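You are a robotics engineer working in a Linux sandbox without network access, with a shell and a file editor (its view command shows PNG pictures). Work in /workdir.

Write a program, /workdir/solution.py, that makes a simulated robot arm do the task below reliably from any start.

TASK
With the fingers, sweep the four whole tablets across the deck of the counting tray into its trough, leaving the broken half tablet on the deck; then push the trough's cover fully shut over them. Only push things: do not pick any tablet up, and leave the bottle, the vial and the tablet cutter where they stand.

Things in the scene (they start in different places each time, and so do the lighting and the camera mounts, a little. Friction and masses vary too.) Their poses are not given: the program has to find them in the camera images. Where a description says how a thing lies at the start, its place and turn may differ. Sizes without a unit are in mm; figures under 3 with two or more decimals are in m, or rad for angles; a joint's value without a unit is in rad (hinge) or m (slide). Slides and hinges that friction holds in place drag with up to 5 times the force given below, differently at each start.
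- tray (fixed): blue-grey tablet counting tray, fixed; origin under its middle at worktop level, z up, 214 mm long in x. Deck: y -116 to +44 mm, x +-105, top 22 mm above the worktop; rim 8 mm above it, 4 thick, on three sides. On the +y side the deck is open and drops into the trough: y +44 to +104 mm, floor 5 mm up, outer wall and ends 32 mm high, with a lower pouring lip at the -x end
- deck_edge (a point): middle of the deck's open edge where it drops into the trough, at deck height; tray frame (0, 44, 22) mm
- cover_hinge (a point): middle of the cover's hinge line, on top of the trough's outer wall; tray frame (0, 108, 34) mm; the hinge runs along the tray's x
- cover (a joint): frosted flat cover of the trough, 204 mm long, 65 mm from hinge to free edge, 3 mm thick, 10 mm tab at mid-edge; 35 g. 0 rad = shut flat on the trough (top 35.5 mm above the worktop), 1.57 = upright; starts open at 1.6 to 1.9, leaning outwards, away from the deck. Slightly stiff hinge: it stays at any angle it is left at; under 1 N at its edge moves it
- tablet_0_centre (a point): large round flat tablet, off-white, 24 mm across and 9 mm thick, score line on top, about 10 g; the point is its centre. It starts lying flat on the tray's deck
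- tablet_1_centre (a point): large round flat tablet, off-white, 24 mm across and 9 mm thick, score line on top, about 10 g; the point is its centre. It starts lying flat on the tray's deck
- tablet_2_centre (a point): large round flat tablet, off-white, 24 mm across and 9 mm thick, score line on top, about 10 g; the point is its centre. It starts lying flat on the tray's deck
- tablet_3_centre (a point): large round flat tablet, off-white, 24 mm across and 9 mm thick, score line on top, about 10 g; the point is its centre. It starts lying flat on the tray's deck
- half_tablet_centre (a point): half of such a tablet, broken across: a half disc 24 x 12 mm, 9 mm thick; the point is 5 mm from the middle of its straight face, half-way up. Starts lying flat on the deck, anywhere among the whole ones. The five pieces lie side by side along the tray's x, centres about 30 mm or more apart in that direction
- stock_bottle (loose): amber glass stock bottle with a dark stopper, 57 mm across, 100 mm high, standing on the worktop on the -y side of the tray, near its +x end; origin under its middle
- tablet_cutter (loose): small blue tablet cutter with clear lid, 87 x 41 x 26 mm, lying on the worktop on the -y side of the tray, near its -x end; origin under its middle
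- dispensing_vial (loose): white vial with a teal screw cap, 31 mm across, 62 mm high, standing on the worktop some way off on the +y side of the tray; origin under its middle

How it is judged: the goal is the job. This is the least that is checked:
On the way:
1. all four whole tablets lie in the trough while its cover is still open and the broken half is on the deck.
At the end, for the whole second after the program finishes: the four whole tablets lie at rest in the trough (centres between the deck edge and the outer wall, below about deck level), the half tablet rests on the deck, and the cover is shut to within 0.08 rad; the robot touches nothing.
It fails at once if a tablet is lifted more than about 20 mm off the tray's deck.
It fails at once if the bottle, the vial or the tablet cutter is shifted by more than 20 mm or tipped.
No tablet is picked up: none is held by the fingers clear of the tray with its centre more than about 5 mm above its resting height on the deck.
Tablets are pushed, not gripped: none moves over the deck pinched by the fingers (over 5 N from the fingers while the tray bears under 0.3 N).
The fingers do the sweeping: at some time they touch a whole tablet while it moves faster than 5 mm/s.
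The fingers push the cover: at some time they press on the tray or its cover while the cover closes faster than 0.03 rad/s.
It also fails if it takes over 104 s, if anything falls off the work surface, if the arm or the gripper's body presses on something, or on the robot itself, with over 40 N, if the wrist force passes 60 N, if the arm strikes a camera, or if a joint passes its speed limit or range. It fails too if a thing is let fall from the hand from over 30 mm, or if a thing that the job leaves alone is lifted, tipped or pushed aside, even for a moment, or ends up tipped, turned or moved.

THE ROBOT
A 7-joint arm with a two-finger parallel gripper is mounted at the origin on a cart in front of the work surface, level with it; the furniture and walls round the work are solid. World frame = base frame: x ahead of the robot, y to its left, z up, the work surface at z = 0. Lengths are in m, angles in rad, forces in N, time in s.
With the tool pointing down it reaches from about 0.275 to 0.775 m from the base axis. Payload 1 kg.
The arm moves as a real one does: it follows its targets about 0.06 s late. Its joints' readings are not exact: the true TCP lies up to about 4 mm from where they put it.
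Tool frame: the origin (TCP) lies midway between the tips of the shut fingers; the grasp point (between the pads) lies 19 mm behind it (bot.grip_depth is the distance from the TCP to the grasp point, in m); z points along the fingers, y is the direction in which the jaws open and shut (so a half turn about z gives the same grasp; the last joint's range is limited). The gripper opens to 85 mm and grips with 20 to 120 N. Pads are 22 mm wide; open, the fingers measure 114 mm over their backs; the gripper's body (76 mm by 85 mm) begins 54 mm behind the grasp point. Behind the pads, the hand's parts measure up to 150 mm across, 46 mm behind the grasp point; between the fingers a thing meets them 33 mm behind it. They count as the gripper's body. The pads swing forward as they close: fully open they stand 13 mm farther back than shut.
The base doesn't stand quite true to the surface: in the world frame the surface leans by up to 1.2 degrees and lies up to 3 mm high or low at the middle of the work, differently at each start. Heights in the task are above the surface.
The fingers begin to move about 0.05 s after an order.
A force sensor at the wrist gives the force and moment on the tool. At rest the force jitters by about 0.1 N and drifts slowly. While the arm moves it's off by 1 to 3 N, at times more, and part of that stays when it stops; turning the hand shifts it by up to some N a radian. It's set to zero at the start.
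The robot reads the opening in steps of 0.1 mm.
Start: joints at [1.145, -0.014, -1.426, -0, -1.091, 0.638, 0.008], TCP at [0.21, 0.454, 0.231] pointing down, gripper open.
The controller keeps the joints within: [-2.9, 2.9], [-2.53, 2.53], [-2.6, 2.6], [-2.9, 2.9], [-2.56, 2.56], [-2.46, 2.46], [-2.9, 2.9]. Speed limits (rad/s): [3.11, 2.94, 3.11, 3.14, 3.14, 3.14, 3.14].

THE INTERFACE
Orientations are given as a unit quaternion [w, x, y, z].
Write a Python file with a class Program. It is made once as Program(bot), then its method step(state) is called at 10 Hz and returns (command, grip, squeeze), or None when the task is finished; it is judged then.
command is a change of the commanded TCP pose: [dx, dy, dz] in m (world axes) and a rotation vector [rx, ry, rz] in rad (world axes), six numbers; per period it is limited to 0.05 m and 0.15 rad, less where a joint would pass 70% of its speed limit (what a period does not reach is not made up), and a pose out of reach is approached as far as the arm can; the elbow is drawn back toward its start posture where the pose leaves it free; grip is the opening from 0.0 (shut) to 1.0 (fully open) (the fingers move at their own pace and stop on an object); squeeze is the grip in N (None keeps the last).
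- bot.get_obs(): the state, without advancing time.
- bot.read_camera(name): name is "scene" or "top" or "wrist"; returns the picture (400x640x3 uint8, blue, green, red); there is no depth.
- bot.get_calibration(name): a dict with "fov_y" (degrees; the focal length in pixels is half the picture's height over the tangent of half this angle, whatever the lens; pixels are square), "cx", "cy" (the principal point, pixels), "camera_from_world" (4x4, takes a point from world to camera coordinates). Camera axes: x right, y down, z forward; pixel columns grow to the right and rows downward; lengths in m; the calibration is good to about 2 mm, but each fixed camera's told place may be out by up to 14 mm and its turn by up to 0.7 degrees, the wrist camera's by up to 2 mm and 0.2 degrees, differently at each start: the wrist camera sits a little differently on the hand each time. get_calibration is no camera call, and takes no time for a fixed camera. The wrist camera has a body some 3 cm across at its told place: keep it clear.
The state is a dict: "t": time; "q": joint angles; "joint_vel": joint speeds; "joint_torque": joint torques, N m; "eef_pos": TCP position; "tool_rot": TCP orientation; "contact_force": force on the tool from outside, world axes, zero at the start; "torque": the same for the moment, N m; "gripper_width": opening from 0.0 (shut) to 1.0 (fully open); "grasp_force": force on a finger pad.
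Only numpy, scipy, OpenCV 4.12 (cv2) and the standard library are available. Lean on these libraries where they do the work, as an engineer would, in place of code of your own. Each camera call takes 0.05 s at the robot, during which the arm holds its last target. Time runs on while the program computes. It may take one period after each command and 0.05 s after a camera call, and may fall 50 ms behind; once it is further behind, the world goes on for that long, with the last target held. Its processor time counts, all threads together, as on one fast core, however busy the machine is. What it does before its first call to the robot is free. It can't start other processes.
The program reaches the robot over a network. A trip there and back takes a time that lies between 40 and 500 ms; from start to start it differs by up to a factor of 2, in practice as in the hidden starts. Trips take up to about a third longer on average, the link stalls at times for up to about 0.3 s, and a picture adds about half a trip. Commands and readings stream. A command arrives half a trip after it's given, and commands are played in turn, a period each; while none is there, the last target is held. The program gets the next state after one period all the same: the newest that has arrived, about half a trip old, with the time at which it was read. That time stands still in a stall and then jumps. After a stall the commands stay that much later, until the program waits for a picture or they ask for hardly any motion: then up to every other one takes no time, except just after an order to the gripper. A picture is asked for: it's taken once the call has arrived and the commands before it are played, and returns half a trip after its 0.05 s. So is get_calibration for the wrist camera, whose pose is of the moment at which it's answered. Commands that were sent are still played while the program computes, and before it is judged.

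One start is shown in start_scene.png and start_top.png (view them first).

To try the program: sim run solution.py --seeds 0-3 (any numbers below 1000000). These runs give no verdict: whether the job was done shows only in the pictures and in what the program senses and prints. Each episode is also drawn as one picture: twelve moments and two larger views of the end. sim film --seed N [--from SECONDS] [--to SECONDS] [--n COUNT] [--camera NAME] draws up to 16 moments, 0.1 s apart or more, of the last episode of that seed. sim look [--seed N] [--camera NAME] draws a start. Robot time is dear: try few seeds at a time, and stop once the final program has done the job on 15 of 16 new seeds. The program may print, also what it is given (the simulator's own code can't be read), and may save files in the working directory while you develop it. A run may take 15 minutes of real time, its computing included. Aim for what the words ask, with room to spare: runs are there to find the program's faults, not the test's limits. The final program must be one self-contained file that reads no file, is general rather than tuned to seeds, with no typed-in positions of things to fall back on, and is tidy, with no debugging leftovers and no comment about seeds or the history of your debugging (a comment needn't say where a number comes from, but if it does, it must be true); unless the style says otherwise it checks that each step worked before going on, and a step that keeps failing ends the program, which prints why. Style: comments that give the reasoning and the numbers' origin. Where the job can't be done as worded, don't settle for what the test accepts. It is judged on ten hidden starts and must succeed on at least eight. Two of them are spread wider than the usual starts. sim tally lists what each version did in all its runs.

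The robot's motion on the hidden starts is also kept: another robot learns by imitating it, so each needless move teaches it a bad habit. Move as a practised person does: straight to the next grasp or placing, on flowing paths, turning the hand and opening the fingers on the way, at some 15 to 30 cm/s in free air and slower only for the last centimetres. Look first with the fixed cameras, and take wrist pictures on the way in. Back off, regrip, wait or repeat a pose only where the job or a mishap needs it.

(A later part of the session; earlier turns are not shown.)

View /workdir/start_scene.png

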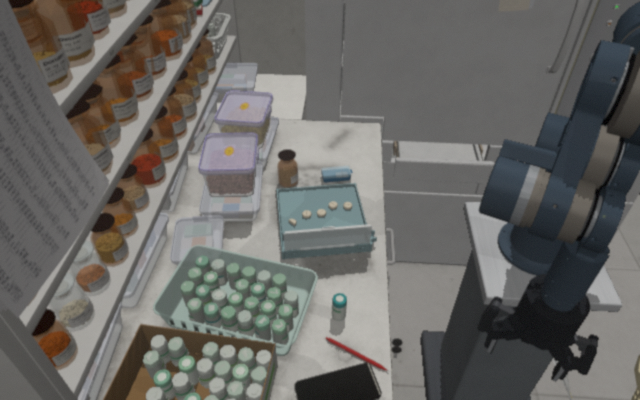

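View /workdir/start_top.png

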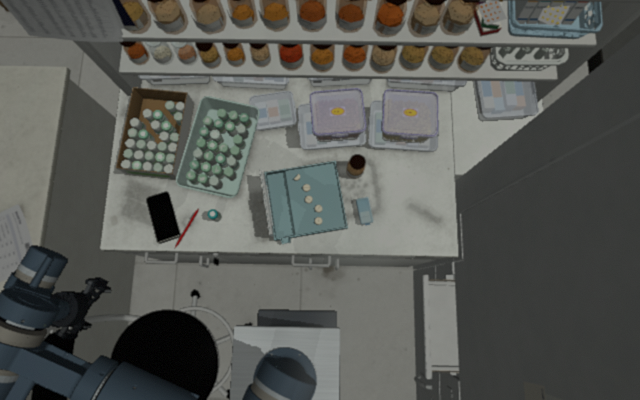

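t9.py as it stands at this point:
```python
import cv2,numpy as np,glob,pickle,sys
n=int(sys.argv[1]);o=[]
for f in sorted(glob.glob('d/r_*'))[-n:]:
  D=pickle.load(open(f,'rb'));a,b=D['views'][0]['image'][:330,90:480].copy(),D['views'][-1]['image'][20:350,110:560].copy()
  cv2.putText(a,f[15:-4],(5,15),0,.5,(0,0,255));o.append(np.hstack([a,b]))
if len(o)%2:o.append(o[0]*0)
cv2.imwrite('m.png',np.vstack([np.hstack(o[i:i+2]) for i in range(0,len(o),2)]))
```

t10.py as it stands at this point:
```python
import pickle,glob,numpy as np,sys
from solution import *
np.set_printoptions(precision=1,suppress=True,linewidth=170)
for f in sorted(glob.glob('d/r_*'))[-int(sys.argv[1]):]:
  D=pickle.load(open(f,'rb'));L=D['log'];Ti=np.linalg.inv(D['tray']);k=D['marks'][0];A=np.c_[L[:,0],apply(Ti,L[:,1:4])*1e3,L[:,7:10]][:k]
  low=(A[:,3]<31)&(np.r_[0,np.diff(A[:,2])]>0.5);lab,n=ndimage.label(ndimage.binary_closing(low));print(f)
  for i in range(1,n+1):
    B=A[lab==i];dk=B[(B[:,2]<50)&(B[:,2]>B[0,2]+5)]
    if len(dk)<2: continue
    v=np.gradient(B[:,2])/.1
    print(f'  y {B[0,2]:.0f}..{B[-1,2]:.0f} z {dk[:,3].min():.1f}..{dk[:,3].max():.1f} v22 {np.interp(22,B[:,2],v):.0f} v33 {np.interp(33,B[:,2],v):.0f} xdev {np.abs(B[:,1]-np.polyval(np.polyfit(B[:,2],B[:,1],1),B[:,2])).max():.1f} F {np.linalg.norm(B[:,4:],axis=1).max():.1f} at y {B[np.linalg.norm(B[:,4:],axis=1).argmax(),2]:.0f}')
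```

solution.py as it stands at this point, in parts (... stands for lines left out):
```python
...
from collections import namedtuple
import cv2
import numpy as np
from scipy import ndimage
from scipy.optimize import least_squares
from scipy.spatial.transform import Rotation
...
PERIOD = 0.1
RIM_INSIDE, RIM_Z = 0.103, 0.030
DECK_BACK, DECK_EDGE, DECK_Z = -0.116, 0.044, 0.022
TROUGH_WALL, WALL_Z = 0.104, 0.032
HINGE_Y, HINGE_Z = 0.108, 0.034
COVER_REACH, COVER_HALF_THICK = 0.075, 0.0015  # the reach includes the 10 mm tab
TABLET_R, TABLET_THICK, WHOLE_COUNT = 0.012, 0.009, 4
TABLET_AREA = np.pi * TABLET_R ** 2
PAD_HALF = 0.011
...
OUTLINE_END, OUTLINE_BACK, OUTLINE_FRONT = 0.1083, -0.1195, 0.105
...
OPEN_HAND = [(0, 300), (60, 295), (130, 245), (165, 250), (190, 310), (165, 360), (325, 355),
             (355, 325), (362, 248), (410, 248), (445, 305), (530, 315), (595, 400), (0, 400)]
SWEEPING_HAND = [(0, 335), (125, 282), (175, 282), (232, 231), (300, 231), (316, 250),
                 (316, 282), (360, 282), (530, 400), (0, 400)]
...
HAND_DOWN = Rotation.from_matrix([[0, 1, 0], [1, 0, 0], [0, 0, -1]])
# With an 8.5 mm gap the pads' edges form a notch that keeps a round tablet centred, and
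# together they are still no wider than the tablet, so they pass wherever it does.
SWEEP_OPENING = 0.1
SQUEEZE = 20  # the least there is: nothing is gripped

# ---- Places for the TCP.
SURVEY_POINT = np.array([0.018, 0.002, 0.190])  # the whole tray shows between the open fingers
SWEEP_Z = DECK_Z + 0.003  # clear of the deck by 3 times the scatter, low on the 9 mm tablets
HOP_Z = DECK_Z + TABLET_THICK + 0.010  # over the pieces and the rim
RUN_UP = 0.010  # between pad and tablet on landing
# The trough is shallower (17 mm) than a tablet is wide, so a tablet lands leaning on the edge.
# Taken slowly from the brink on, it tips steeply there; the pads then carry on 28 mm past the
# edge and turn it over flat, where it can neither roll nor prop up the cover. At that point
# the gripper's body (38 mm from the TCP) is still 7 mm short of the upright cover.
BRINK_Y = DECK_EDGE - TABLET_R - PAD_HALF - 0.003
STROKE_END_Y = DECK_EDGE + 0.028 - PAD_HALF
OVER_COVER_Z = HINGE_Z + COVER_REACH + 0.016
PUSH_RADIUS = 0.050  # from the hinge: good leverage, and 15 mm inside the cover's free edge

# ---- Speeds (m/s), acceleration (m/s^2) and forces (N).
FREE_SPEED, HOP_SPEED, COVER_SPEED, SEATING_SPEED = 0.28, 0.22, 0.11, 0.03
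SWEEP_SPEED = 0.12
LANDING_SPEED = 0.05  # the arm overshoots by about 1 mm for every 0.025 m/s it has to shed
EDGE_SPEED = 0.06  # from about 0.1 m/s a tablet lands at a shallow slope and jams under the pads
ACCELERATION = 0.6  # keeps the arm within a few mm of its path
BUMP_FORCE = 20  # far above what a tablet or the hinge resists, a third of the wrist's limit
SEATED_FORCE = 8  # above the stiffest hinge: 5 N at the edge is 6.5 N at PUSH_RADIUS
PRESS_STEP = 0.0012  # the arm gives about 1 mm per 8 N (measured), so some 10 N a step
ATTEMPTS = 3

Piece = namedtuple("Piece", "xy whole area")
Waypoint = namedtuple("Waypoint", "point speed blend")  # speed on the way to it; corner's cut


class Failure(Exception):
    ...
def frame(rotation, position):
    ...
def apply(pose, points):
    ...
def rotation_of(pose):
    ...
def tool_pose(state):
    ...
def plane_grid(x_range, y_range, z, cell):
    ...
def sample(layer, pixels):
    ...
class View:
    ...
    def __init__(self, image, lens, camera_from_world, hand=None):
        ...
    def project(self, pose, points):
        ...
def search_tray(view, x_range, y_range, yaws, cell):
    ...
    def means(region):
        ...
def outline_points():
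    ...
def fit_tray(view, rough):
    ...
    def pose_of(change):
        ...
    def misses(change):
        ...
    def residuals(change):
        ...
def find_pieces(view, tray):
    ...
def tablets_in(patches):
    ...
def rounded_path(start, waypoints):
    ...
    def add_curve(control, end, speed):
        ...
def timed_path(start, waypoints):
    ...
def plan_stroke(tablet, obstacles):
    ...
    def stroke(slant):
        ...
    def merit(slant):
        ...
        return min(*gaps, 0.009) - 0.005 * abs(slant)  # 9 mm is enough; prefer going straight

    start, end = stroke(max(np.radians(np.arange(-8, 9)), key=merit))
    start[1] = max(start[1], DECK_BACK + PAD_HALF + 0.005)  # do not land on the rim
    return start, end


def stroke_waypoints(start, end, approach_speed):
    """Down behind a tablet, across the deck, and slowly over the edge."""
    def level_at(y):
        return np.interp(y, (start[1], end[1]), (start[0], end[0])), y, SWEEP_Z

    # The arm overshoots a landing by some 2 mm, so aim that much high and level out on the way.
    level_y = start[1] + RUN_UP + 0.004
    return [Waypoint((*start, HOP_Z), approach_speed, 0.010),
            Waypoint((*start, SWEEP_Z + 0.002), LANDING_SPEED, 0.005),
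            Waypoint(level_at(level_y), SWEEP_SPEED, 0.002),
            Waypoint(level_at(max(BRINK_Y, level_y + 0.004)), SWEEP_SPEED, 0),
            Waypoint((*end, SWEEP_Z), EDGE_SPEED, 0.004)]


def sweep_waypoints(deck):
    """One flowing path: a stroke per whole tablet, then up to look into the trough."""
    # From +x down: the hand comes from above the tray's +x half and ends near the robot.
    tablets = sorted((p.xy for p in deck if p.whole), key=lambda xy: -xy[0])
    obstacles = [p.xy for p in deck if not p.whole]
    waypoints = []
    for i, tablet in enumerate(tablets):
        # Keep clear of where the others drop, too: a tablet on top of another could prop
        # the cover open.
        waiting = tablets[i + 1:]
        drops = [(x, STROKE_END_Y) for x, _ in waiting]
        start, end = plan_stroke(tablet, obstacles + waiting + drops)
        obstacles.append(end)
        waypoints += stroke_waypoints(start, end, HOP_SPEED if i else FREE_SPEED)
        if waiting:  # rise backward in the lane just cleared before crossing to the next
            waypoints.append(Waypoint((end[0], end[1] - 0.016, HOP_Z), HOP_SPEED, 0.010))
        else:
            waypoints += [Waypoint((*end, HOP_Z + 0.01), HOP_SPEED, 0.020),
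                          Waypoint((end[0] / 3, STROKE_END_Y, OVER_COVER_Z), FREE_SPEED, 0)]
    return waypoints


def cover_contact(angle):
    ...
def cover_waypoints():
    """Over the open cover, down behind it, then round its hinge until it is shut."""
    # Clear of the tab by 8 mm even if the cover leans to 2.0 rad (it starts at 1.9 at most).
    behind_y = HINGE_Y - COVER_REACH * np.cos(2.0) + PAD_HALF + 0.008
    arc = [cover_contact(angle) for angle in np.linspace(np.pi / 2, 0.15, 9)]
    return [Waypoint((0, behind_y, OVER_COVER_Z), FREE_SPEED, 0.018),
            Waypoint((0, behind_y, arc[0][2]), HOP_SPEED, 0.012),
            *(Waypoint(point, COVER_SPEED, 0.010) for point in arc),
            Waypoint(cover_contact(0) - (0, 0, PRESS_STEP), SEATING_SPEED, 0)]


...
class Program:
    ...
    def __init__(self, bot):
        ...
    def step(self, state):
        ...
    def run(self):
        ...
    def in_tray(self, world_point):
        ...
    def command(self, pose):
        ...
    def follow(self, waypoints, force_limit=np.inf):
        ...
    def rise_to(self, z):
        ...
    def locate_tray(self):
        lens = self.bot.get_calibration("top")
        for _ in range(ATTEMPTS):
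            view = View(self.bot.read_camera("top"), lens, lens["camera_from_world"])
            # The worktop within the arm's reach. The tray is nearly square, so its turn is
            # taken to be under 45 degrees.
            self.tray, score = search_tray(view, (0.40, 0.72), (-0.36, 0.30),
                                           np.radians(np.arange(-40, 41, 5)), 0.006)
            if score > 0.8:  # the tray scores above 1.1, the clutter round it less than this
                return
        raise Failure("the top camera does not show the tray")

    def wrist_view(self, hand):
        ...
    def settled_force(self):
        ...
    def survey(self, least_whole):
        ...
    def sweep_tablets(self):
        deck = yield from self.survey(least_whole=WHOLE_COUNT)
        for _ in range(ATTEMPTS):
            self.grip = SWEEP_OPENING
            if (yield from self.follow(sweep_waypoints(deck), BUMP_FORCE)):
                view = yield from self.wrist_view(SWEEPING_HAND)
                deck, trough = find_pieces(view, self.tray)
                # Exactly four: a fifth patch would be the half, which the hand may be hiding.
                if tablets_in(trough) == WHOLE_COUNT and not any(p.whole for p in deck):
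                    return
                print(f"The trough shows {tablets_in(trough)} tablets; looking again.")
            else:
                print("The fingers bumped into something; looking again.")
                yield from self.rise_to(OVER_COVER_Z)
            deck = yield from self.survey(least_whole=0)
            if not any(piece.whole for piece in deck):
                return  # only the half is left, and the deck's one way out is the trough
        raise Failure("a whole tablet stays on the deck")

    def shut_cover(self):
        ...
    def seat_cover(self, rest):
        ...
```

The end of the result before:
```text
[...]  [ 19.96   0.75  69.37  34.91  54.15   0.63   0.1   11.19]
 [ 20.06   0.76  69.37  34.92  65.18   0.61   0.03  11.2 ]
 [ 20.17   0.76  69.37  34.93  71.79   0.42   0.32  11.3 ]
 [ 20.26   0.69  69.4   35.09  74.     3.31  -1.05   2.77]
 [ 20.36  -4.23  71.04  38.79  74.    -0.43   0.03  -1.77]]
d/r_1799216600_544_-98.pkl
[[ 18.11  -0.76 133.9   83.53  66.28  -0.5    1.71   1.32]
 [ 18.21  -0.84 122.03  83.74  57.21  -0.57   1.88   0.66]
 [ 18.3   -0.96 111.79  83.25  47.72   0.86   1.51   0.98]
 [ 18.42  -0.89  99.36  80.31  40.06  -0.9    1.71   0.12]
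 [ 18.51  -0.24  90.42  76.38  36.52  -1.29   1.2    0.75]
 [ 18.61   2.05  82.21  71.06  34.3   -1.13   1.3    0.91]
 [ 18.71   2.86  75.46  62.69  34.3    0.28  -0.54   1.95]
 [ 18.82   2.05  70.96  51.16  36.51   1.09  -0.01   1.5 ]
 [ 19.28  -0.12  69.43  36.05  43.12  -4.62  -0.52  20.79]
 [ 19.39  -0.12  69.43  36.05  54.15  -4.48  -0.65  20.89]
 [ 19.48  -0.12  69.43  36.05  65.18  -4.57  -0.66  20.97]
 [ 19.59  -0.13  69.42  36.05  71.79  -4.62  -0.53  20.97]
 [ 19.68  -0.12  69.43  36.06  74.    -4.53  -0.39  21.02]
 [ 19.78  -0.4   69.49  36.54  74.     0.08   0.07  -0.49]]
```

```bash
cd /workdir; cat > t12.py <<'E'
import numpy as np,itertools
import solution as S
from solution import *
np.set_printoptions(precision=1,suppress=True,linewidth=190)
W=np.load('W.npy');NL=9
def pred(C):
    C=np.vstack([C[:1]]*10+[C]+[C[-1:]]*3);k=np.arange(len(C));u=np.arange(10,len(C)-2,.25)
    g=lambda s:np.column_stack([np.interp(u-s,k,a) for a in C.T])
    return g(0)+np.c_[np.hstack([g(s)-g(s+1) for s in range(-1,NL-1)]),np.ones(len(u))]@W
rng=np.random.default_rng(0)
decks=[[Piece(np.array([x,rng.uniform(-.046,.011)]),i!=h,0) for i,x in enumerate(np.linspace(-.072,.072,5))] for h in (0,1,2,3,4,2)]
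def mk(high,glide,land,z,sweep):
    def sw(start,end,ap):
        at=lambda y:(np.interp(y,(start[1],end[1]),(start[0],end[0])),y,z)
        ly=min(start[1]+glide,BRINK_Y-.002)
        return [Waypoint((*start,HOP_Z),ap,.01),Waypoint((*start,z+high),land,.005),Waypoint(at(ly),sweep,.002),Waypoint(at(BRINK_Y),sweep,0),Waypoint((*end,z),.06,.004)]
    return sw
for p in [(.002,.014,.05,.025,.12),(.001,.1,.11,.0255,.11),(.003,.045,.05,.0255,.11),(.003,.1,.05,.0255,.11),(.003,.1,.1,.0255,.11),(.004,.1,.1,.0255,.11),(.004,.1,.05,.0255,.11),(.003,.1,.035,.0255,.11),(.003,.1,.05,.0255,.09),(.003,.1,.05,.025,.1)]:
    S.stroke_waypoints=mk(*p);R=[];T=[]
    for d in decks:
        C,_=timed_path(SURVEY_POINT,sweep_waypoints(d));P=pred(C*1e3);T.append(len(C))
        for q in d:
            if q.whole:
                m=(abs(P[:,0]-q.xy[0]*1e3)<9)&(P[:,2]<33)&(np.gradient(P[:,1])>0)&(P[:,1]<50);B=P[m];c=B[B[:,1]>q.xy[1]*1e3-23]
                R.append((B[:,2].min(),c[0,2],c[:,2].max(),np.interp(45,B[:,1],B[:,2])))
    R=np.array(R);print(p,'min',R[:,0].min().round(1),R[:,0].mean().round(1),'contact',R[:,1].mean().round(1),'max',R[:,2].max().round(1),'edge',R[:,3].mean().round(1),'T',np.mean(T).round())
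E
python3 t12.py
```

```text
(0.002, 0.014, 0.05, 0.025, 0.12) min 23.2 23.6 contact 25.5 max 26.5 edge 25.5 T 114.0
(0.001, 0.1, 0.11, 0.0255, 0.11) min 24.2 24.8 contact 25.7 max 26.7 edge 26.1 T 110.0
(0.003, 0.045, 0.05, 0.0255, 0.11) min 24.7 25.0 contact 27.5 max 28.4 edge 26.1 T 114.0
(0.003, 0.1, 0.05, 0.0255, 0.11) min 24.7 24.9 contact 27.7 max 28.7 edge 26.1 T 114.0
(0.003, 0.1, 0.1, 0.0255, 0.11) min 24.5 24.9 contact 27.7 max 28.2 edge 26.1 T 109.0
(0.004, 0.1, 0.1, 0.0255, 0.11) min 24.3 24.9 contact 28.6 max 29.3 edge 26.1 T 109.0
(0.004, 0.1, 0.05, 0.0255, 0.11) min 24.5 24.9 contact 28.7 max 29.4 edge 26.1 T 112.0
(0.003, 0.1, 0.035, 0.0255, 0.11) min 24.7 24.9 contact 27.9 max 28.7 edge 26.1 T 118.0
(0.003, 0.1, 0.05, 0.0255, 0.09) min 25.1 25.3 contact 27.5 max 28.2 edge 26.1 T 118.0
(0.003, 0.1, 0.05, 0.025, 0.1) min 24.4 24.6 contact 27.1 max 27.9 edge 25.6 T 116.0
```

```bash
cd /workdir; python3 - <<'E'
s=open('solution.py').read()
a=s.index('def stroke_waypoints');b=s.index('    """One flowing path')
s=s[:a]+'''def stroke_waypoints(start, end, z, approach_speed):
    """Down behind a tablet, across the deck, and slowly over the edge."""
    brink = end + (start - end) * min((end[1] - BRINK_Y) / (end[1] - start[1]), 0.8)
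    # The arm dips by about 2 mm as it turns from landing to pushing, so aim that much high.
    return [Waypoint((*start, HOP_Z), approach_speed, 0.010),
            Waypoint((*start, z + 0.002), LANDING_SPEED, 0.005),
            Waypoint((*brink, z), SWEEP_SPEED, 0),
            Waypoint((*end, z), EDGE_SPEED, 0.004)]


def sweep_waypoints(deck, z):
'''+s[b:]
s=s.replace('stroke_waypoints(start, end, HOP_SPEED if','stroke_waypoints(start, end, z, HOP_SPEED if')
s=s.replace('''SWEEP_SPEED = 0.12
LANDING_SPEED = 0.05  # the arm overshoots by about 1 mm for every 0.025 m/s it has to shed
''','''LANDING_SPEED, SWEEP_SPEED = 0.05, 0.10  # any faster and the arm's overshoot grazes the deck
''')
s=s.replace("SWEEP_Z = DECK_Z + 0.003  # clear","SWEEP_Z = DECK_Z + 0.0035  # clear")
s=s.replace('''        for _ in range(ATTEMPTS):
            self.grip = SWEEP_OPENING
            if (yield from self.follow(sweep_waypoints(deck), BUMP_FORCE)):''','''        z = SWEEP_Z
        for _ in range(ATTEMPTS):
            self.grip = SWEEP_OPENING
            if (yield from self.follow(sweep_waypoints(deck, z), BUMP_FORCE)):''')
s=s.replace('''looking again.")
                yield from self.rise_to''','''looking again.")
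                z += 0.001  # most likely it was the deck
                yield from self.rise_to''')
s=s.replace("cover_contact(0) - (0, 0, PRESS_STEP), SEATING_SPEED","cover_contact(0) - (0, 0, PRESS_STEP / 2), SEATING_SPEED")
s=s.replace("SEATED_FORCE = 8 ","SEATED_FORCE = 7 ").replace("0.28, 0.22, 0.11, 0.03","0.28, 0.22, 0.11, 0.025")
s=s.replace("BUMP_FORCE = 20  # far above what a tablet or the hinge resists, a third of the wrist's limit","BUMP_FORCE = 25  # far above what a tablet or the hinge resists, far below the wrist's 60")
s=s.replace("ATTEMPTS = 3","ATTEMPTS = 4")
open('solution.py','w').write(s)
E
cat solution.py dev_tail.py > dev.py; sim run dev.py --seeds 38,24,201,70 | grep -v drawn; python3 t9.py 4;python3 t10.py 4
```

View /workdir/m.png

```text
seed 38: ran (23.34 s, 0.27 s of it while the program computed)
  peaks (forces smoothed over 0.04 s; joint_speed as a share of its limit): {'wrist_N': 22.53, 'joint_speed': 0.27}
  printed:
    deck (-70,-43 W507) (-37,-18 W488) (1,-8 W476) (35,-22 h285) (72,-10 W461)
    trough (-65,75 W416) (-35,75 W407) (0,76 W409) (66,74 W415)
    sweep Fmax [1.2 1.6 2.6]
    press 1.2 N at 35.2 cmd 34.9
    press 4.7 N at 35.1 cmd 33.7
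    press 22.2 N at 34.7 cmd 32.5
    Done: the whole tablets are in the trough and the cover is shut.
    d/r_1799217055_533_-214.pkl [ 533.3 -213.8    4.1] [-0.9 -0.9  4.7]
seed 24: ran (22.45 s, 0.22 s of it while the program computed)
  peaks (forces smoothed over 0.04 s; joint_speed as a share of its limit): {'wrist_N': 21.75, 'joint_speed': 0.27}
  printed:
    deck (-73,-21 W505) (-36,-15 W478) (2,-15 h276) (36,-30 W497) (71,-21 W481)
    trough (-71,75 W424) (-37,76 W407) (33,75 W405) (63,75 W401)
    sweep Fmax [1.6 1.2 1.3]
    press 21.5 N at 36.0 cmd 34.9
    Done: the whole tablets are in the trough and the cover is shut.
    d/r_1799217059_544_-98.pkl [544.2 -98.3   1.9] [ 0.9 -1.1  4.3]
seed 201: ran (21.71 s, 0.28 s of it while the program computed)
  peaks (forces smoothed over 0.04 s; joint_speed as a share of its limit): {'wrist_N': 22.22, 'joint_speed': 0.28}
  printed:
    deck (-71,-16 W488) (-34,9 W487) (-2,-46 W497) (34,-34 h262) (74,-42 W452)
    trough (-66,76 W422) (-32,76 W413) (-1,75 W411) (69,74 W402)
    sweep Fmax [1.1 1.7 1.5]
    press 22.1 N at 36.0 cmd 34.9
    Done: the whole tablets are in the trough and the cover is shut.
    d/r_1799217057_500_-39.pkl [499.6 -38.7  -1.1] [ 0.7 -1.   3.6]
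seed 70: ran (23.34 s, 0.23 s of it while the program computed)
  peaks (forces smoothed over 0.04 s; joint_speed as a share of its limit): {'wrist_N': 20.07, 'joint_speed': 0.28}
  printed:
    deck (-71,-19 W491) (-35,-32 W504) (-2,-43 W509) (37,-36 W501) (70,-27 h294)
    deck (69,-25 h304)
    trough (-67,74 W419) (-35,74 W414) (-0,73 W411) (31,74 W412)
    sweep Fmax [1.4 1.4 3. ]
    press 0.3 N at 35.2 cmd 34.9
    press 5.3 N at 35.1 cmd 33.7
    press 19.8 N at 34.8 cmd 32.5
    Done: the whole tablets are in the trough and the cover is shut.
    d/r_1799217055_540_-55.pkl [539.6 -55.2   0.3] [ 0.3 -1.3 13.2]
4 run
d/r_1799217055_533_-214.pkl
  y -37..60 z 23.3..26.7 v22 66 v33 57 xdev 1.0 F 2.1 at y 47
  y -35..60 z 23.6..26.3 v22 68 v33 59 xdev 0.8 F 1.5 at y 53
  y -50..60 z 24.1..26.8 v22 69 v33 56 xdev 1.1 F 2.3 at y 49
  y -72..62 z 24.2..27.3 v22 65 v33 57 xdev 1.0 F 2.7 at y 49
d/r_1799217055_540_-55.pkl
  y -65..60 z 23.5..27.0 v22 64 v33 57 xdev 0.9 F 2.1 at y 45
  y -69..60 z 24.0..27.1 v22 68 v33 55 xdev 0.7 F 2.2 at y 50
  y -64..60 z 24.4..27.0 v22 68 v33 56 xdev 1.1 F 3.0 at y 47
  y -51..62 z 24.5..26.8 v22 69 v33 59 xdev 1.0 F 2.7 at y 48
d/r_1799217057_500_-39.pkl
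  y -49..60 z 25.7..27.3 v22 64 v33 57 xdev 0.5 F 1.2 at y -43
  y -76..60 z 24.6..26.8 v22 70 v33 54 xdev 0.8 F 0.9 at y 4
  y -22..60 z 24.2..27.1 v22 66 v33 60 xdev 0.8 F 1.2 at y -13
  y -44..62 z 24.9..26.3 v22 68 v33 59 xdev 1.3 F 1.0 at y -12
d/r_1799217059_544_-98.pkl
  y -49..60 z 23.9..26.7 v22 64 v33 60 xdev 0.9 F 1.1 at y -25
  y -59..60 z 23.6..26.7 v22 65 v33 61 xdev 0.8 F 1.5 at y 5
  y -39..60 z 24.1..26.4 v22 64 v33 59 xdev 0.6 F 1.3 at y -39
  y -53..62 z 24.0..26.6 v22 69 v33 57 xdev 1.0 F 1.0 at y -14
```

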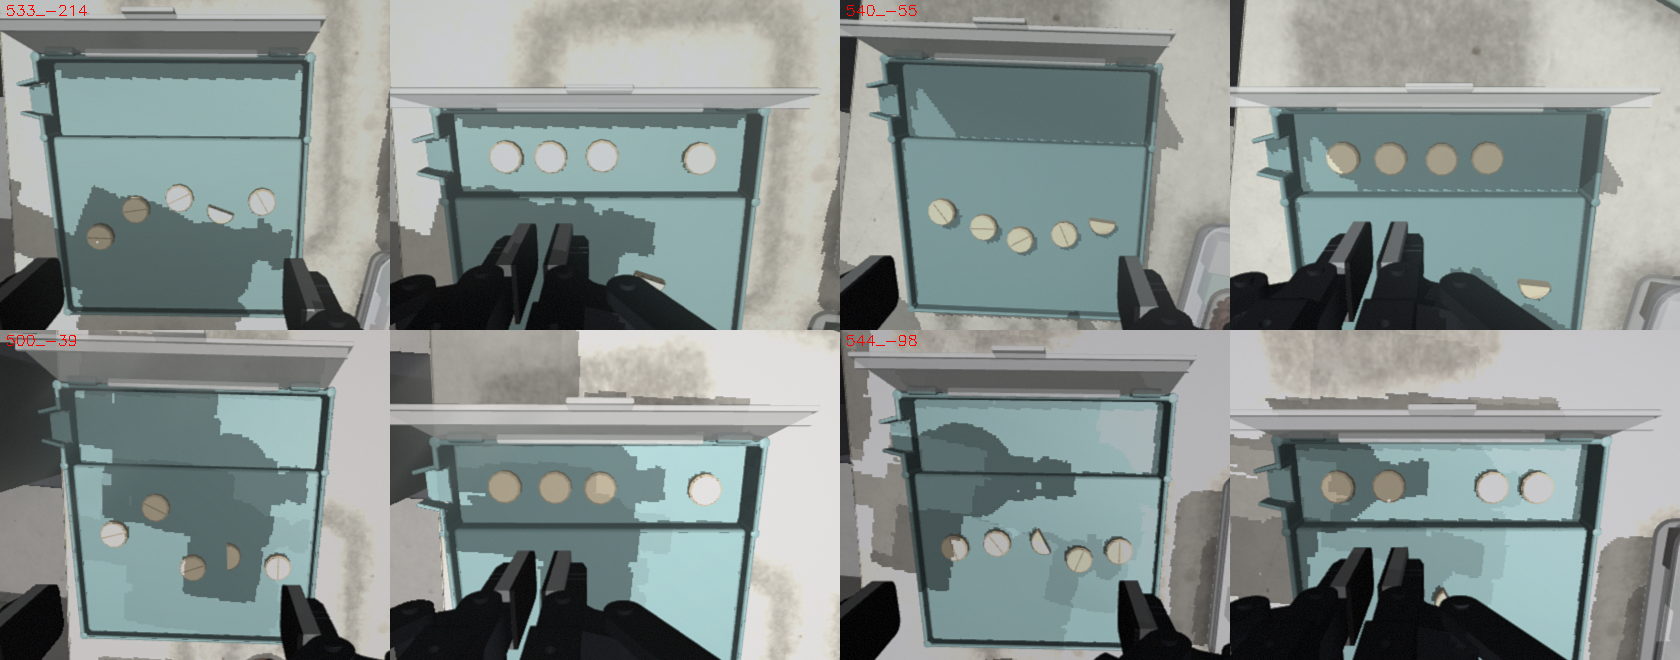

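```bash
cd /workdir; python3 - <<'E'
s=open('solution.py').read()
s=s.replace("PRESS_STEP = 0.0012  # the arm gives about 1 mm per 8 N (measured), so some 10 N a step","PRESS_STEP = 0.001  # pressing on the shut cover, the arm was measured at 7 to 15 N per mm")
s=s.replace('''        else:
            waypoints += [Waypoint((*end, HOP_Z + 0.01), HOP_SPEED, 0.020),
                          Waypoint((end[0] / 3, STROKE_END_Y, OVER_COVER_Z), FREE_SPEED, 0)]''','''        else:  # up toward the cover's middle, to where the camera still sees past its edge
            waypoints += [Waypoint((*end, HOP_Z + 0.01), HOP_SPEED, 0.020),
                          Waypoint((end[0] / 3, DECK_EDGE + 0.008, OVER_COVER_Z), FREE_SPEED, 0)]''')
s=s.replace("# the tray scores above 1.1, the clutter round it less than this","# measured: the tray scores over 1.2, the basket under 0.7")
open('solution.py','w').write(s)
E
cat solution.py; awk 'length>100' solution.py; python3 -m pyflakes solution.py 2>&1 | head
```

```text
"""Sweep the four whole tablets of a counting tray into its trough, then push the cover shut.

1. The top camera finds the tray roughly (its told place may be 14 mm and 0.7 degrees out).
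2. One wrist picture on the way in gives the tray's full pose and the five pieces. They are
   measured from the hand, so the surface's lean and most of the joints' reading error drop out.
3. The fingers, a little apart, sweep the whole tablets over the deck's edge, one stroke each.
4. A wrist picture on the way to the cover checks the trough; what is left is swept again.
5. The fingers swing the cover down about its hinge until the wrist feels it seated.

Lengths are in m. Points are in the tray's frame unless they are said to be in the world's.
"""
from collections import namedtuple

import cv2
import numpy as np
from scipy import ndimage
from scipy.optimize import least_squares
from scipy.spatial.transform import Rotation

cv2.setNumThreads(1)  # all threads' time is charged, so more of them gain nothing

# ---- From the task's description.
PERIOD = 0.1
RIM_INSIDE, RIM_Z = 0.103, 0.030
DECK_BACK, DECK_EDGE, DECK_Z = -0.116, 0.044, 0.022
TROUGH_WALL, WALL_Z = 0.104, 0.032
HINGE_Y, HINGE_Z = 0.108, 0.034
COVER_REACH, COVER_HALF_THICK = 0.075, 0.0015  # the reach includes the 10 mm tab
TABLET_R, TABLET_THICK, WHOLE_COUNT = 0.012, 0.009, 4
TABLET_AREA = np.pi * TABLET_R ** 2
PAD_HALF = 0.011

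# ---- What the wrist camera sees.
# The tray's outline looks a little larger than its nominal size. The ends and the back are set
# so that the deck's height by sight agrees with its height by touch (scatter about 1 mm).
# In front the outline is the near side of the hinge's barrel, about 3 mm inside its axis.
OUTLINE_END, OUTLINE_BACK, OUTLINE_FRONT = 0.1083, -0.1195, 0.105
# The hand's own outline at the two openings used, traced in pixels with some to spare.
OPEN_HAND = [(0, 300), (60, 295), (130, 245), (165, 250), (190, 310), (165, 360), (325, 355),
             (355, 325), (362, 248), (410, 248), (445, 305), (530, 315), (595, 400), (0, 400)]
SWEEPING_HAND = [(0, 335), (125, 282), (175, 282), (232, 231), (300, 231), (316, 250),
                 (316, 282), (360, 282), (530, 400), (0, 400)]

# ---- The hand.
# Fingers down, jaws along the tray's x, camera on the trough's side: the hand is then narrow
# toward both the bottle and the open cover, and needs little turning from the start.
HAND_DOWN = Rotation.from_matrix([[0, 1, 0], [1, 0, 0], [0, 0, -1]])
# With an 8.5 mm gap the pads' edges form a notch that keeps a round tablet centred, and
# together they are still no wider than the tablet, so they pass wherever it does.
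SWEEP_OPENING = 0.1
SQUEEZE = 20  # the least there is: nothing is gripped

# ---- Places for the TCP.
SURVEY_POINT = np.array([0.018, 0.002, 0.190])  # the whole tray shows between the open fingers
SWEEP_Z = DECK_Z + 0.0035  # clear of the deck by 3 times the scatter, low on the 9 mm tablets
HOP_Z = DECK_Z + TABLET_THICK + 0.010  # over the pieces and the rim
RUN_UP = 0.010  # between pad and tablet on landing
# The trough is shallower (17 mm) than a tablet is wide, so a tablet lands leaning on the edge.
# Taken slowly from the brink on, it tips steeply there; the pads then carry on 28 mm past the
# edge and turn it over flat, where it can neither roll nor prop up the cover. At that point
# the gripper's body (38 mm from the TCP) is still 7 mm short of the upright cover.
BRINK_Y = DECK_EDGE - TABLET_R - PAD_HALF - 0.003
STROKE_END_Y = DECK_EDGE + 0.028 - PAD_HALF
OVER_COVER_Z = HINGE_Z + COVER_REACH + 0.016
PUSH_RADIUS = 0.050  # from the hinge: good leverage, and 15 mm inside the cover's free edge

# ---- Speeds (m/s), acceleration (m/s^2) and forces (N).
FREE_SPEED, HOP_SPEED, COVER_SPEED, SEATING_SPEED = 0.28, 0.22, 0.11, 0.025
LANDING_SPEED, SWEEP_SPEED = 0.05, 0.10  # any faster and the arm's overshoot grazes the deck
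EDGE_SPEED = 0.06  # from about 0.1 m/s a tablet lands at a shallow slope and jams under the pads
ACCELERATION = 0.6  # keeps the arm within a few mm of its path
BUMP_FORCE = 25  # far above what a tablet or the hinge resists, far below the wrist's 60
SEATED_FORCE = 7  # above the stiffest hinge: 5 N at the edge is 6.5 N at PUSH_RADIUS
PRESS_STEP = 0.001  # pressing on the shut cover, the arm was measured at 7 to 15 N per mm
ATTEMPTS = 4

Piece = namedtuple("Piece", "xy whole area")
Waypoint = namedtuple("Waypoint", "point speed blend")  # speed on the way to it; corner's cut


class Failure(Exception):
    """A step that cannot be completed; the message says why."""


# ---------------------------------------------------------------- frames and cameras

def frame(rotation, position):
    pose = np.eye(4)
    pose[:3, :3], pose[:3, 3] = rotation.as_matrix(), position
    return pose


def apply(pose, points):
    return np.asarray(points) @ pose[:3, :3].T + pose[:3, 3]


def rotation_of(pose):
    return Rotation.from_matrix(pose[:3, :3])


def tool_pose(state):
    return frame(Rotation.from_quat(np.roll(state["tool_rot"], -1)), state["eef_pos"])


def plane_grid(x_range, y_range, z, cell):
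    """Points of a level plane, as an image whose rows run along x."""
    x, y = np.meshgrid(np.arange(*x_range, cell), np.arange(*y_range, cell), indexing="ij")
    return np.stack([x, y, np.full_like(x, z)], axis=-1)


def sample(layer, pixels):
    return cv2.remap(layer, pixels.astype(np.float32), None, cv2.INTER_LINEAR)


class View:
    """A picture together with the camera that took it."""

    def __init__(self, image, lens, camera_from_world, hand=None):
        self.focal = image.shape[0] / 2 / np.tan(np.radians(lens["fov_y"]) / 2)
        self.centre = np.array([lens["cx"], lens["cy"]])
        self.camera_from_world = np.asarray(camera_from_world)
        self.clear = np.ones(image.shape[:2], np.float32)  # 0 where the hand is in the way
        if hand is not None:
            cv2.fillPoly(self.clear, [np.array(hand)], 0)
        # The tray is bluish green while the worktop and the tablets are white to cream.
        # The ratio of green to red keeps that difference through shadows; the 8 grey levels
        # added keep down the noise of dark pixels.
        logs = np.log(cv2.GaussianBlur(image.astype(np.float32), (0, 0), 0.7) + 8)
        self.teal = logs[..., 1] - logs[..., 2]
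        self.brightness = logs.mean(axis=2)
        # Glare clips the tray's green before its red, and so bleaches it; but it stays greener
        # than the picture's white, which the tablets never are.
        white = logs[..., 2] >= np.percentile(logs[..., 2], 98)
        self.bleached = ((logs[..., 1] > np.median(logs[white, 1]) - 0.15)
                         & (self.teal > np.median(self.teal[white]) + 0.025))

    def project(self, pose, points):
        """Pixels of points given in the frame that has this world pose."""
        seen = apply(self.camera_from_world @ pose, points)
        return seen[..., :2] / seen[..., 2:] * self.focal + self.centre


# ---------------------------------------------------------------- finding the tray

def search_tray(view, x_range, y_range, yaws, cell):
    """World pose and score of the best match for a teal, outlined, smooth, tray-sized patch.

    Outline and smoothness tell the tray from the green basket of vials even when glare has
    bleached its colour.
    """
    margin = int(0.15 / cell)  # so that a tray at the range's end is still seen whole
    widen = np.array([-margin, margin]) * cell
    grid = plane_grid(x_range + widen, y_range + widen, RIM_Z, cell)
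    pixels = view.project(np.eye(4), grid)
    clear = (sample(view.clear, pixels) > 0.99).astype(np.float32)
    teal = cv2.medianBlur(sample(view.teal, pixels), 5)
    relief = cv2.morphologyEx(sample(view.brightness, pixels), cv2.MORPH_GRADIENT, np.ones((3, 3)))
    edges = np.minimum(relief / 0.3, 1)  # a step of 30% in brightness counts as a full edge
    layers = np.dstack([clear, teal * clear, teal ** 2 * clear, edges * clear])
    inner = np.s_[margin:-margin, margin:-margin]

    def means(region):
        """With the region put at every place: its visible cells, and each layer's mean on them."""
        sums = cv2.filter2D(layers, -1, region.astype(np.float32),
                            borderType=cv2.BORDER_CONSTANT)[inner]
        count = np.maximum(sums[..., 0], 1)
        return count, *np.moveaxis(sums[..., 1:] / count[..., None], 2, 0)

    reach = int(0.19 / cell)  # takes in the corners of the turned tray and its surround
    x, y = np.mgrid[-reach:reach + 1, -reach:reach + 1] * cell
    matches = []
    for yaw in yaws:
        along = x * np.cos(yaw) + y * np.sin(yaw)
        across = y * np.cos(yaw) - x * np.sin(yaw)
        outside = np.maximum.reduce([abs(along) - OUTLINE_END, OUTLINE_BACK - across,
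                                     across - HINGE_Y])
        body_count, body_teal, _, body_edges = means(outside < 0)
        all_count, all_teal, all_square, _ = means(outside < 0.02)
        rim_edges = means(abs(outside + 0.002) < 0.005)[3]
        # The colour's correlation with the patch, plus edges on the rim, less edges within.
        odds = body_count / np.maximum(all_count - body_count, 1)
        variance = np.maximum(all_square - all_teal ** 2, 0) + 1e-4
        score = (body_teal - all_teal) * np.sqrt(odds / variance) + rim_edges - body_edges
        peak = np.unravel_index(score.argmax(), score.shape)
        pose = frame(Rotation.from_euler("z", yaw), [*grid[inner][peak][:2], 0])
        matches.append((pose, score[peak]))
    return max(matches, key=lambda match: match[1])


def outline_points():
    """Points 3 mm apart on the top of the tray's outer walls, with their outward normals."""
    stretches = [  # start, end, normal; corner knobs, hinge lugs and pouring lip are left out
        ((-OUTLINE_END, -0.110, RIM_Z), (-OUTLINE_END, 0.036, RIM_Z), (-1, 0, 0)),
        ((OUTLINE_END, -0.110, RIM_Z), (OUTLINE_END, 0.036, RIM_Z), (1, 0, 0)),
        ((OUTLINE_END, 0.052, WALL_Z), (OUTLINE_END, 0.098, WALL_Z), (1, 0, 0)),
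        ((-0.098, OUTLINE_BACK, RIM_Z), (0.098, OUTLINE_BACK, RIM_Z), (0, -1, 0)),
        ((-0.058, OUTLINE_FRONT, HINGE_Z), (0.058, OUTLINE_FRONT, HINGE_Z), (0, 1, 0)),
    ]
    points, normals = [], []
    for start, end, normal in stretches:
        count = int(np.linalg.norm(np.subtract(end, start)) / 0.003)
        points.append(np.linspace(start, end, count))
        normals.append(np.tile(normal, (count, 1)))
    return np.vstack(points), np.vstack(normals)


def fit_tray(view, rough):
    """Refine all six freedoms of the tray's pose on its outline; None if the fit is poor."""
    points, normals = outline_points()
    tangents = np.cross(normals, (0, 0, 1))

    def pose_of(change):
        return rough @ frame(Rotation.from_rotvec(change[3:]), change[:3])

    def misses(change):
        """How many pixels the outline lies outside each edge point that was found."""
        return np.sum((view.project(pose_of(change), points) - found) * outward, axis=1)[used]

    def residuals(change):
        # A weak pull toward the rough, level pose holds what a hidden side leaves free.
        return np.r_[misses(change), change / (0.05, 0.05, 0.01, 0.01, 0.01, 0.2)]

    change = np.zeros(6)
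    for reach in (14, 5, 3):  # pixels searched to either side, narrowing as the fit settles
        pixels = view.project(pose_of(change), points)
        along = view.project(pose_of(change), points + 0.001 * tangents) - pixels
        outward = along[:, ::-1] * (1, -1) / np.linalg.norm(along, axis=1, keepdims=True)
        offsets = np.arange(-reach - 1.5, reach + 1.6, 0.25)
        probes = pixels[:, None] + offsets[:, None] * outward[:, None]
        fall = -ndimage.gaussian_filter1d(sample(view.teal, probes), 2, axis=1, order=1)
        found = pixels + offsets[fall.argmax(axis=1), None] * outward
        used = (sample(view.clear, probes).min(axis=1) > 0.99) & (fall.max(axis=1) > 0.003)
        change = least_squares(residuals, change, loss="cauchy", f_scale=reach / 6,
                               x_scale=0.001).x

    # The spacing of opposite sides gives the height, so all four have to fit, within a pixel.
    fitting = abs(misses(change)) < 1.0
    _, per_side = np.unique(normals[used][fitting], axis=0, return_counts=True)
    if np.sum(per_side >= 10) < 4 or fitting.mean() < 0.6:
        return None
    return pose_of(change)


# ---------------------------------------------------------------- finding the pieces

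def find_pieces(view, tray):
    """The cream patches on the tray, as two lists: on the deck, and in the trough."""
    cell = 0.0007  # a little under a pixel
    grid = plane_grid((-RIM_INSIDE, RIM_INSIDE), (DECK_BACK + 0.002, TROUGH_WALL - 0.002),
                      DECK_Z + TABLET_THICK / 2, cell)
    pixels = view.project(tray, grid)
    clear = sample(view.clear, pixels) > 0.99
    teal = sample(view.teal, pixels)
    tray_teal = np.median(teal[clear])
    teal[~clear] = tray_teal
    # A piece reaches as far as its drop below the tray's colour is about half its full drop.
    drop = tray_teal - teal
    full_drop = ndimage.maximum_filter(ndimage.uniform_filter(drop, 5), int(0.012 / cell))
    mask = drop > np.maximum(0.45 * full_drop, 0.035)
    mask &= sample(view.bleached.astype(np.float32), pixels) < 0.5
    mask = ndimage.binary_opening(ndimage.binary_fill_holes(mask), iterations=2)
    depth = ndimage.distance_transform_edt(mask) * cell
    border = mask & ~ndimage.binary_erosion(mask)
    slope = ndimage.maximum_filter(ndimage.gaussian_gradient_magnitude(teal, 1), 3)

    labels, count = ndimage.label(mask)
    deck, trough = [], []
    for label in range(1, count + 1):
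        patch = labels == label
        area = patch.sum() * cell ** 2
        # A piece is sharply bounded all round, whereas a patch of glare fades out somewhere.
        if area < 0.3 * TABLET_AREA or np.percentile(slope[patch & border], 15) < 0.009:
            continue
        # The widest circle inside a whole tablet has a radius of 12 mm; inside the half it has
        # 6 mm, or up to 8 with its side in view.
        piece = Piece(grid[patch][:, :2].mean(axis=0), depth[patch].max() > 0.0098, area)
        (deck if piece.xy[1] < DECK_EDGE else trough).append(piece)
    return deck, trough


def tablets_in(patches):
    """Count by area, since tablets in the trough may lean or touch each other."""
    return sum(max(1, round(patch.area / TABLET_AREA)) for patch in patches)


# ---------------------------------------------------------------- paths

def rounded_path(start, waypoints):
    """Points about 0.5 mm apart through the waypoints, corners rounded, with speed limits."""
    corners = np.array([start] + [w.point for w in waypoints], float)
    legs = np.diff(corners, axis=0)
    lengths = np.maximum(np.linalg.norm(legs, axis=1), 1e-9)
    points, limits = [corners[:1]], [[0.0]]

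    def add_curve(control, end, speed):
        begin = points[-1][-1]
        size = np.linalg.norm(control - begin) + np.linalg.norm(end - control)
        if size > 1e-5:
            u = np.linspace(0, 1, int(size / 0.0005) + 3)[1:, None]
            points.append((1 - u) ** 2 * begin + 2 * u * (1 - u) * control + u ** 2 * end)
            limits.append(np.full(len(u), speed))

    for i, waypoint in enumerate(waypoints):
        corner, last = corners[i + 1], i + 1 == len(waypoints)
        cut = 0 if last else min(waypoint.blend, lengths[i] / 2, lengths[i + 1] / 2)
        entry = corner - cut * legs[i] / lengths[i]
        add_curve((points[-1][-1] + entry) / 2, entry, waypoint.speed)
        if not last:
            add_curve(corner, corner + cut * legs[i + 1] / lengths[i + 1], waypoints[i + 1].speed)
    return np.vstack(points), np.concatenate(limits)


def timed_path(start, waypoints):
    """The path from rest to rest, one point a period, and the distance covered at each."""
    points, speed = rounded_path(start, waypoints)
    if len(points) < 3:
        return [], []
    steps = np.diff(points, axis=0)
    ds = np.linalg.norm(steps, axis=1)
    curvature = np.linalg.norm(np.diff(steps / ds[:, None], axis=0), axis=1) / ds[1:]
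    speed[1:-1] = np.minimum(speed[1:-1], np.sqrt(ACCELERATION / (curvature + 1e-9)))
    speed[-1] = 0
    # No point may be faster than can be reached from, or braked to, any other point's limit.
    distance = np.r_[0, np.cumsum(ds)]
    gain = 2 * ACCELERATION * distance
    reachable = np.minimum.accumulate(speed ** 2 - gain) + gain
    brakeable = np.minimum.accumulate((speed ** 2 + gain)[::-1])[::-1] - gain
    speed = np.sqrt(np.maximum(np.minimum(reachable, brakeable), 0))
    time = np.r_[0, np.cumsum(2 * ds / (speed[1:] + speed[:-1]))]
    ticks = np.linspace(0, time[-1], int(np.ceil(time[-1] / PERIOD)) + 1)[1:]
    path = np.column_stack([np.interp(ticks, time, axis) for axis in points.T])
    return path, np.interp(ticks, time, distance)


def plan_stroke(tablet, obstacles):
    """Where the fingers land behind a tablet and where they stop at the deck's edge.

    Pieces lie as little as 30 mm apart, which leaves 6 mm beside a straight stroke. So the
    stroke slants by up to 8 degrees where that gives the obstacles or the rim a wider berth.
    """
    def stroke(slant):
        heading = np.array([np.tan(slant), 1.0])
        return (tablet - heading * (TABLET_R + PAD_HALF + RUN_UP),
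                tablet + heading * (STROKE_END_Y - tablet[1]))

    def merit(slant):
        lane = np.linspace(*stroke(slant), 100)
        gaps = [RIM_INSIDE - TABLET_R - abs(lane[:, 0]).max()]
        gaps += [np.linalg.norm(lane - xy, axis=1).min() - 2 * TABLET_R for xy in obstacles]
        return min(*gaps, 0.009) - 0.005 * abs(slant)  # 9 mm is enough; prefer going straight

    start, end = stroke(max(np.radians(np.arange(-8, 9)), key=merit))
    start[1] = max(start[1], DECK_BACK + PAD_HALF + 0.005)  # do not land on the rim
    return start, end


def stroke_waypoints(start, end, z, approach_speed):
    """Down behind a tablet, across the deck, and slowly over the edge."""
    brink = end + (start - end) * min((end[1] - BRINK_Y) / (end[1] - start[1]), 0.8)
    # The arm dips by about 2 mm as it turns from landing to pushing, so aim that much high.
    return [Waypoint((*start, HOP_Z), approach_speed, 0.010),
            Waypoint((*start, z + 0.002), LANDING_SPEED, 0.005),
            Waypoint((*brink, z), SWEEP_SPEED, 0),
            Waypoint((*end, z), EDGE_SPEED, 0.004)]


def sweep_waypoints(deck, z):
    """One flowing path: a stroke per whole tablet, then up to look into the trough."""
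    # From +x down: the hand comes from above the tray's +x half and ends near the robot.
    tablets = sorted((p.xy for p in deck if p.whole), key=lambda xy: -xy[0])
    obstacles = [p.xy for p in deck if not p.whole]
    waypoints = []
    for i, tablet in enumerate(tablets):
        # Keep clear of where the others drop, too: a tablet on top of another could prop
        # the cover open.
        waiting = tablets[i + 1:]
        drops = [(x, STROKE_END_Y) for x, _ in waiting]
        start, end = plan_stroke(tablet, obstacles + waiting + drops)
        obstacles.append(end)
        waypoints += stroke_waypoints(start, end, z, HOP_SPEED if i else FREE_SPEED)
        if waiting:  # rise backward in the lane just cleared before crossing to the next
            waypoints.append(Waypoint((end[0], end[1] - 0.016, HOP_Z), HOP_SPEED, 0.010))
        else:  # up toward the cover's middle, to where the camera still sees past its edge
            waypoints += [Waypoint((*end, HOP_Z + 0.01), HOP_SPEED, 0.020),
                          Waypoint((end[0] / 3, DECK_EDGE + 0.008, OVER_COVER_Z), FREE_SPEED, 0)]
    return waypoints


def cover_contact(angle):
    """The TCP when the pads' leading corners touch the cover's back at PUSH_RADIUS."""
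    cos, sin = np.cos(angle), np.sin(angle)
    return np.array([0.0, HINGE_Y - PUSH_RADIUS * cos + COVER_HALF_THICK * sin + PAD_HALF,
                     HINGE_Z + PUSH_RADIUS * sin + COVER_HALF_THICK * cos])


def cover_waypoints():
    """Over the open cover, down behind it, then round its hinge until it is shut."""
    # Clear of the tab by 8 mm even if the cover leans to 2.0 rad (it starts at 1.9 at most).
    behind_y = HINGE_Y - COVER_REACH * np.cos(2.0) + PAD_HALF + 0.008
    arc = [cover_contact(angle) for angle in np.linspace(np.pi / 2, 0.15, 9)]
    return [Waypoint((0, behind_y, OVER_COVER_Z), FREE_SPEED, 0.018),
            Waypoint((0, behind_y, arc[0][2]), HOP_SPEED, 0.012),
            *(Waypoint(point, COVER_SPEED, 0.010) for point in arc),
            Waypoint(cover_contact(0) - (0, 0, PRESS_STEP / 2), SEATING_SPEED, 0)]


# ---------------------------------------------------------------- the program

class Program:
    """The job is written as generators that yield one command a period."""

    def __init__(self, bot):
        self.bot = bot
        self.state = bot.get_obs()
        self.target = tool_pose(self.state)  # the commanded world pose: commands change it
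        self.lens = bot.get_calibration("wrist")
        self.camera_from_tool = np.asarray(self.lens["camera_from_world"]) @ self.target
        self.tray = None  # the tray's world pose
        self.grip = 1.0
        self.commands = self.run()

    def step(self, state):
        self.state = state
        return next(self.commands, None)

    def run(self):
        try:
            self.locate_tray()
            yield from self.sweep_tablets()
            yield from self.shut_cover()
            print("Done: the whole tablets are in the trough and the cover is shut.")
        except Failure as failure:
            print(f"Giving up: {failure}.")

    # ---- moving

    def in_tray(self, world_point):
        return apply(np.linalg.inv(self.tray), world_point)

    def command(self, pose):
        turn = (rotation_of(pose) * rotation_of(self.target).inv()).as_rotvec()
        shift = pose[:3, 3] - self.target[:3, 3]
        self.target = pose
        return np.r_[shift, turn], self.grip, SQUEEZE

    def follow(self, waypoints, force_limit=np.inf):
        """Run through the waypoints, squaring the hand to the tray on the first leg.

        Returns False if it stopped early because the wrist felt more than the limit.
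        """
        start, begin = self.in_tray(self.target[:3, 3]), rotation_of(self.target)
        turn = (rotation_of(self.tray) * HAND_DOWN * begin.inv()).as_rotvec()
        first_leg = max(np.linalg.norm(waypoints[0].point - start), 1e-6)
        for point, covered in zip(*timed_path(start, waypoints)):
            if np.linalg.norm(self.state["contact_force"]) > force_limit:
                return False
            turned = Rotation.from_rotvec(turn * min(covered / first_leg, 1)) * begin
            yield self.command(frame(turned, apply(self.tray, point)))
        return True

    def rise_to(self, z):
        x, y, now = self.in_tray(self.target[:3, 3])
        yield from self.follow([Waypoint((x, y, max(z, now)), HOP_SPEED, 0)])

    # ---- sensing

    def locate_tray(self):
        lens = self.bot.get_calibration("top")
        for _ in range(ATTEMPTS):
            view = View(self.bot.read_camera("top"), lens, lens["camera_from_world"])
            # The worktop within the arm's reach. The tray is nearly square, so its turn is
            # taken to be under 45 degrees.
            self.tray, score = search_tray(view, (0.40, 0.72), (-0.36, 0.30),
                                           np.radians(np.arange(-40, 41, 5)), 0.006)
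            if score > 0.8:  # measured: the tray scores over 1.2, the basket under 0.7
                return
        raise Failure("the top camera does not show the tray")

    def wrist_view(self, hand):
        yield self.command(self.target)  # one period for the arm's lag to die out
        image = self.bot.read_camera("wrist")
        self.state = self.bot.get_obs()  # as old as the picture, since both came the same way
        camera_from_world = self.camera_from_tool @ np.linalg.inv(tool_pose(self.state))
        return View(image, self.lens, camera_from_world, hand)

    def settled_force(self):
        """The upward force on the fingers once the commands sent so far have taken effect."""
        yield self.command(self.target)
        self.bot.get_calibration("wrist")  # answered only after those commands are played
        self.state = self.bot.get_obs()
        return self.state["contact_force"][2]

    def survey(self, least_whole):
        """Measure the tray from above and return the pieces on its deck."""
        self.grip = 1.0
        for attempt in range(ATTEMPTS):
            # A new viewpoint moves the hand's shadow and what the fingers hide.
            point = SURVEY_POINT + attempt * np.array([0.010, -0.005, 0.020])
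            yield from self.follow([Waypoint(point, FREE_SPEED, 0)])
            view = yield from self.wrist_view(OPEN_HAND)
            x, y = self.tray[:2, 3]  # by the top camera up to some 30 mm and 4 degrees out
            yaw = np.arctan2(self.tray[1, 0], self.tray[0, 0])
            self.tray, _ = search_tray(view, (x - 0.05, x + 0.05), (y - 0.05, y + 0.05),
                                       yaw + np.radians([-6, -3, 0, 3, 6]), 0.004)
            fitted = fit_tray(view, self.tray)
            if fitted is None:
                problem = "the wrist camera cannot make out the tray's outline"
                continue
            self.tray = fitted
            deck, _ = find_pieces(view, self.tray)
            whole = sum(piece.whole for piece in deck)
            if len(deck) - whole == 1 and least_whole <= whole <= WHOLE_COUNT:
                return deck
            problem = f"the deck shows {whole} whole and {len(deck) - whole} half tablets"
        raise Failure(problem)

    # ---- the job

    def sweep_tablets(self):
        deck = yield from self.survey(least_whole=WHOLE_COUNT)
        z = SWEEP_Z
        for _ in range(ATTEMPTS):
            self.grip = SWEEP_OPENING
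            if (yield from self.follow(sweep_waypoints(deck, z), BUMP_FORCE)):
                view = yield from self.wrist_view(SWEEPING_HAND)
                deck, trough = find_pieces(view, self.tray)
                # Exactly four: a fifth patch would be the half, which the hand may be hiding.
                if tablets_in(trough) == WHOLE_COUNT and not any(p.whole for p in deck):
                    return
                print(f"The trough shows {tablets_in(trough)} tablets; looking again.")
            else:
                print("The fingers bumped into something; looking again.")
                z += 0.001  # most likely it was the deck
                yield from self.rise_to(OVER_COVER_Z)
            deck = yield from self.survey(least_whole=0)
            if not any(piece.whole for piece in deck):
                return  # only the half is left, and the deck's one way out is the trough
        raise Failure("a whole tablet stays on the deck")

    def shut_cover(self):
        self.grip = SWEEP_OPENING
        for _ in range(ATTEMPTS):
            yield from self.rise_to(OVER_COVER_Z)
            rest = self.state["contact_force"][2]
            yield from self.follow(cover_waypoints(), BUMP_FORCE)
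            seated = yield from self.seat_cover(rest)
            yield from self.rise_to(HINGE_Z + 0.04)
            if seated:
                return
            print("The cover did not seat.")
        raise Failure("the cover will not shut")

    def seat_cover(self, rest):
        """Press until the cover bears on the trough; True if it does so at the shut height.

        Readings come too late to stop a steady descent gently, hence the small steps.
        """
        shut_z = cover_contact(0)[2]
        while True:
            force = (yield from self.settled_force()) - rest
            height = self.in_tray(self.state["eef_pos"])[2] - shut_z
            if force > SEATED_FORCE:
                return height < 0.004  # 0.08 rad at PUSH_RADIUS
            point = self.in_tray(self.target[:3, 3]) - (0, 0, PRESS_STEP)
            if not -0.008 < point[2] - shut_z < 0.004:
                return False  # no cover under the fingers, or the swing was cut short
            yield from self.follow([Waypoint(point, SEATING_SPEED, 0)])
```

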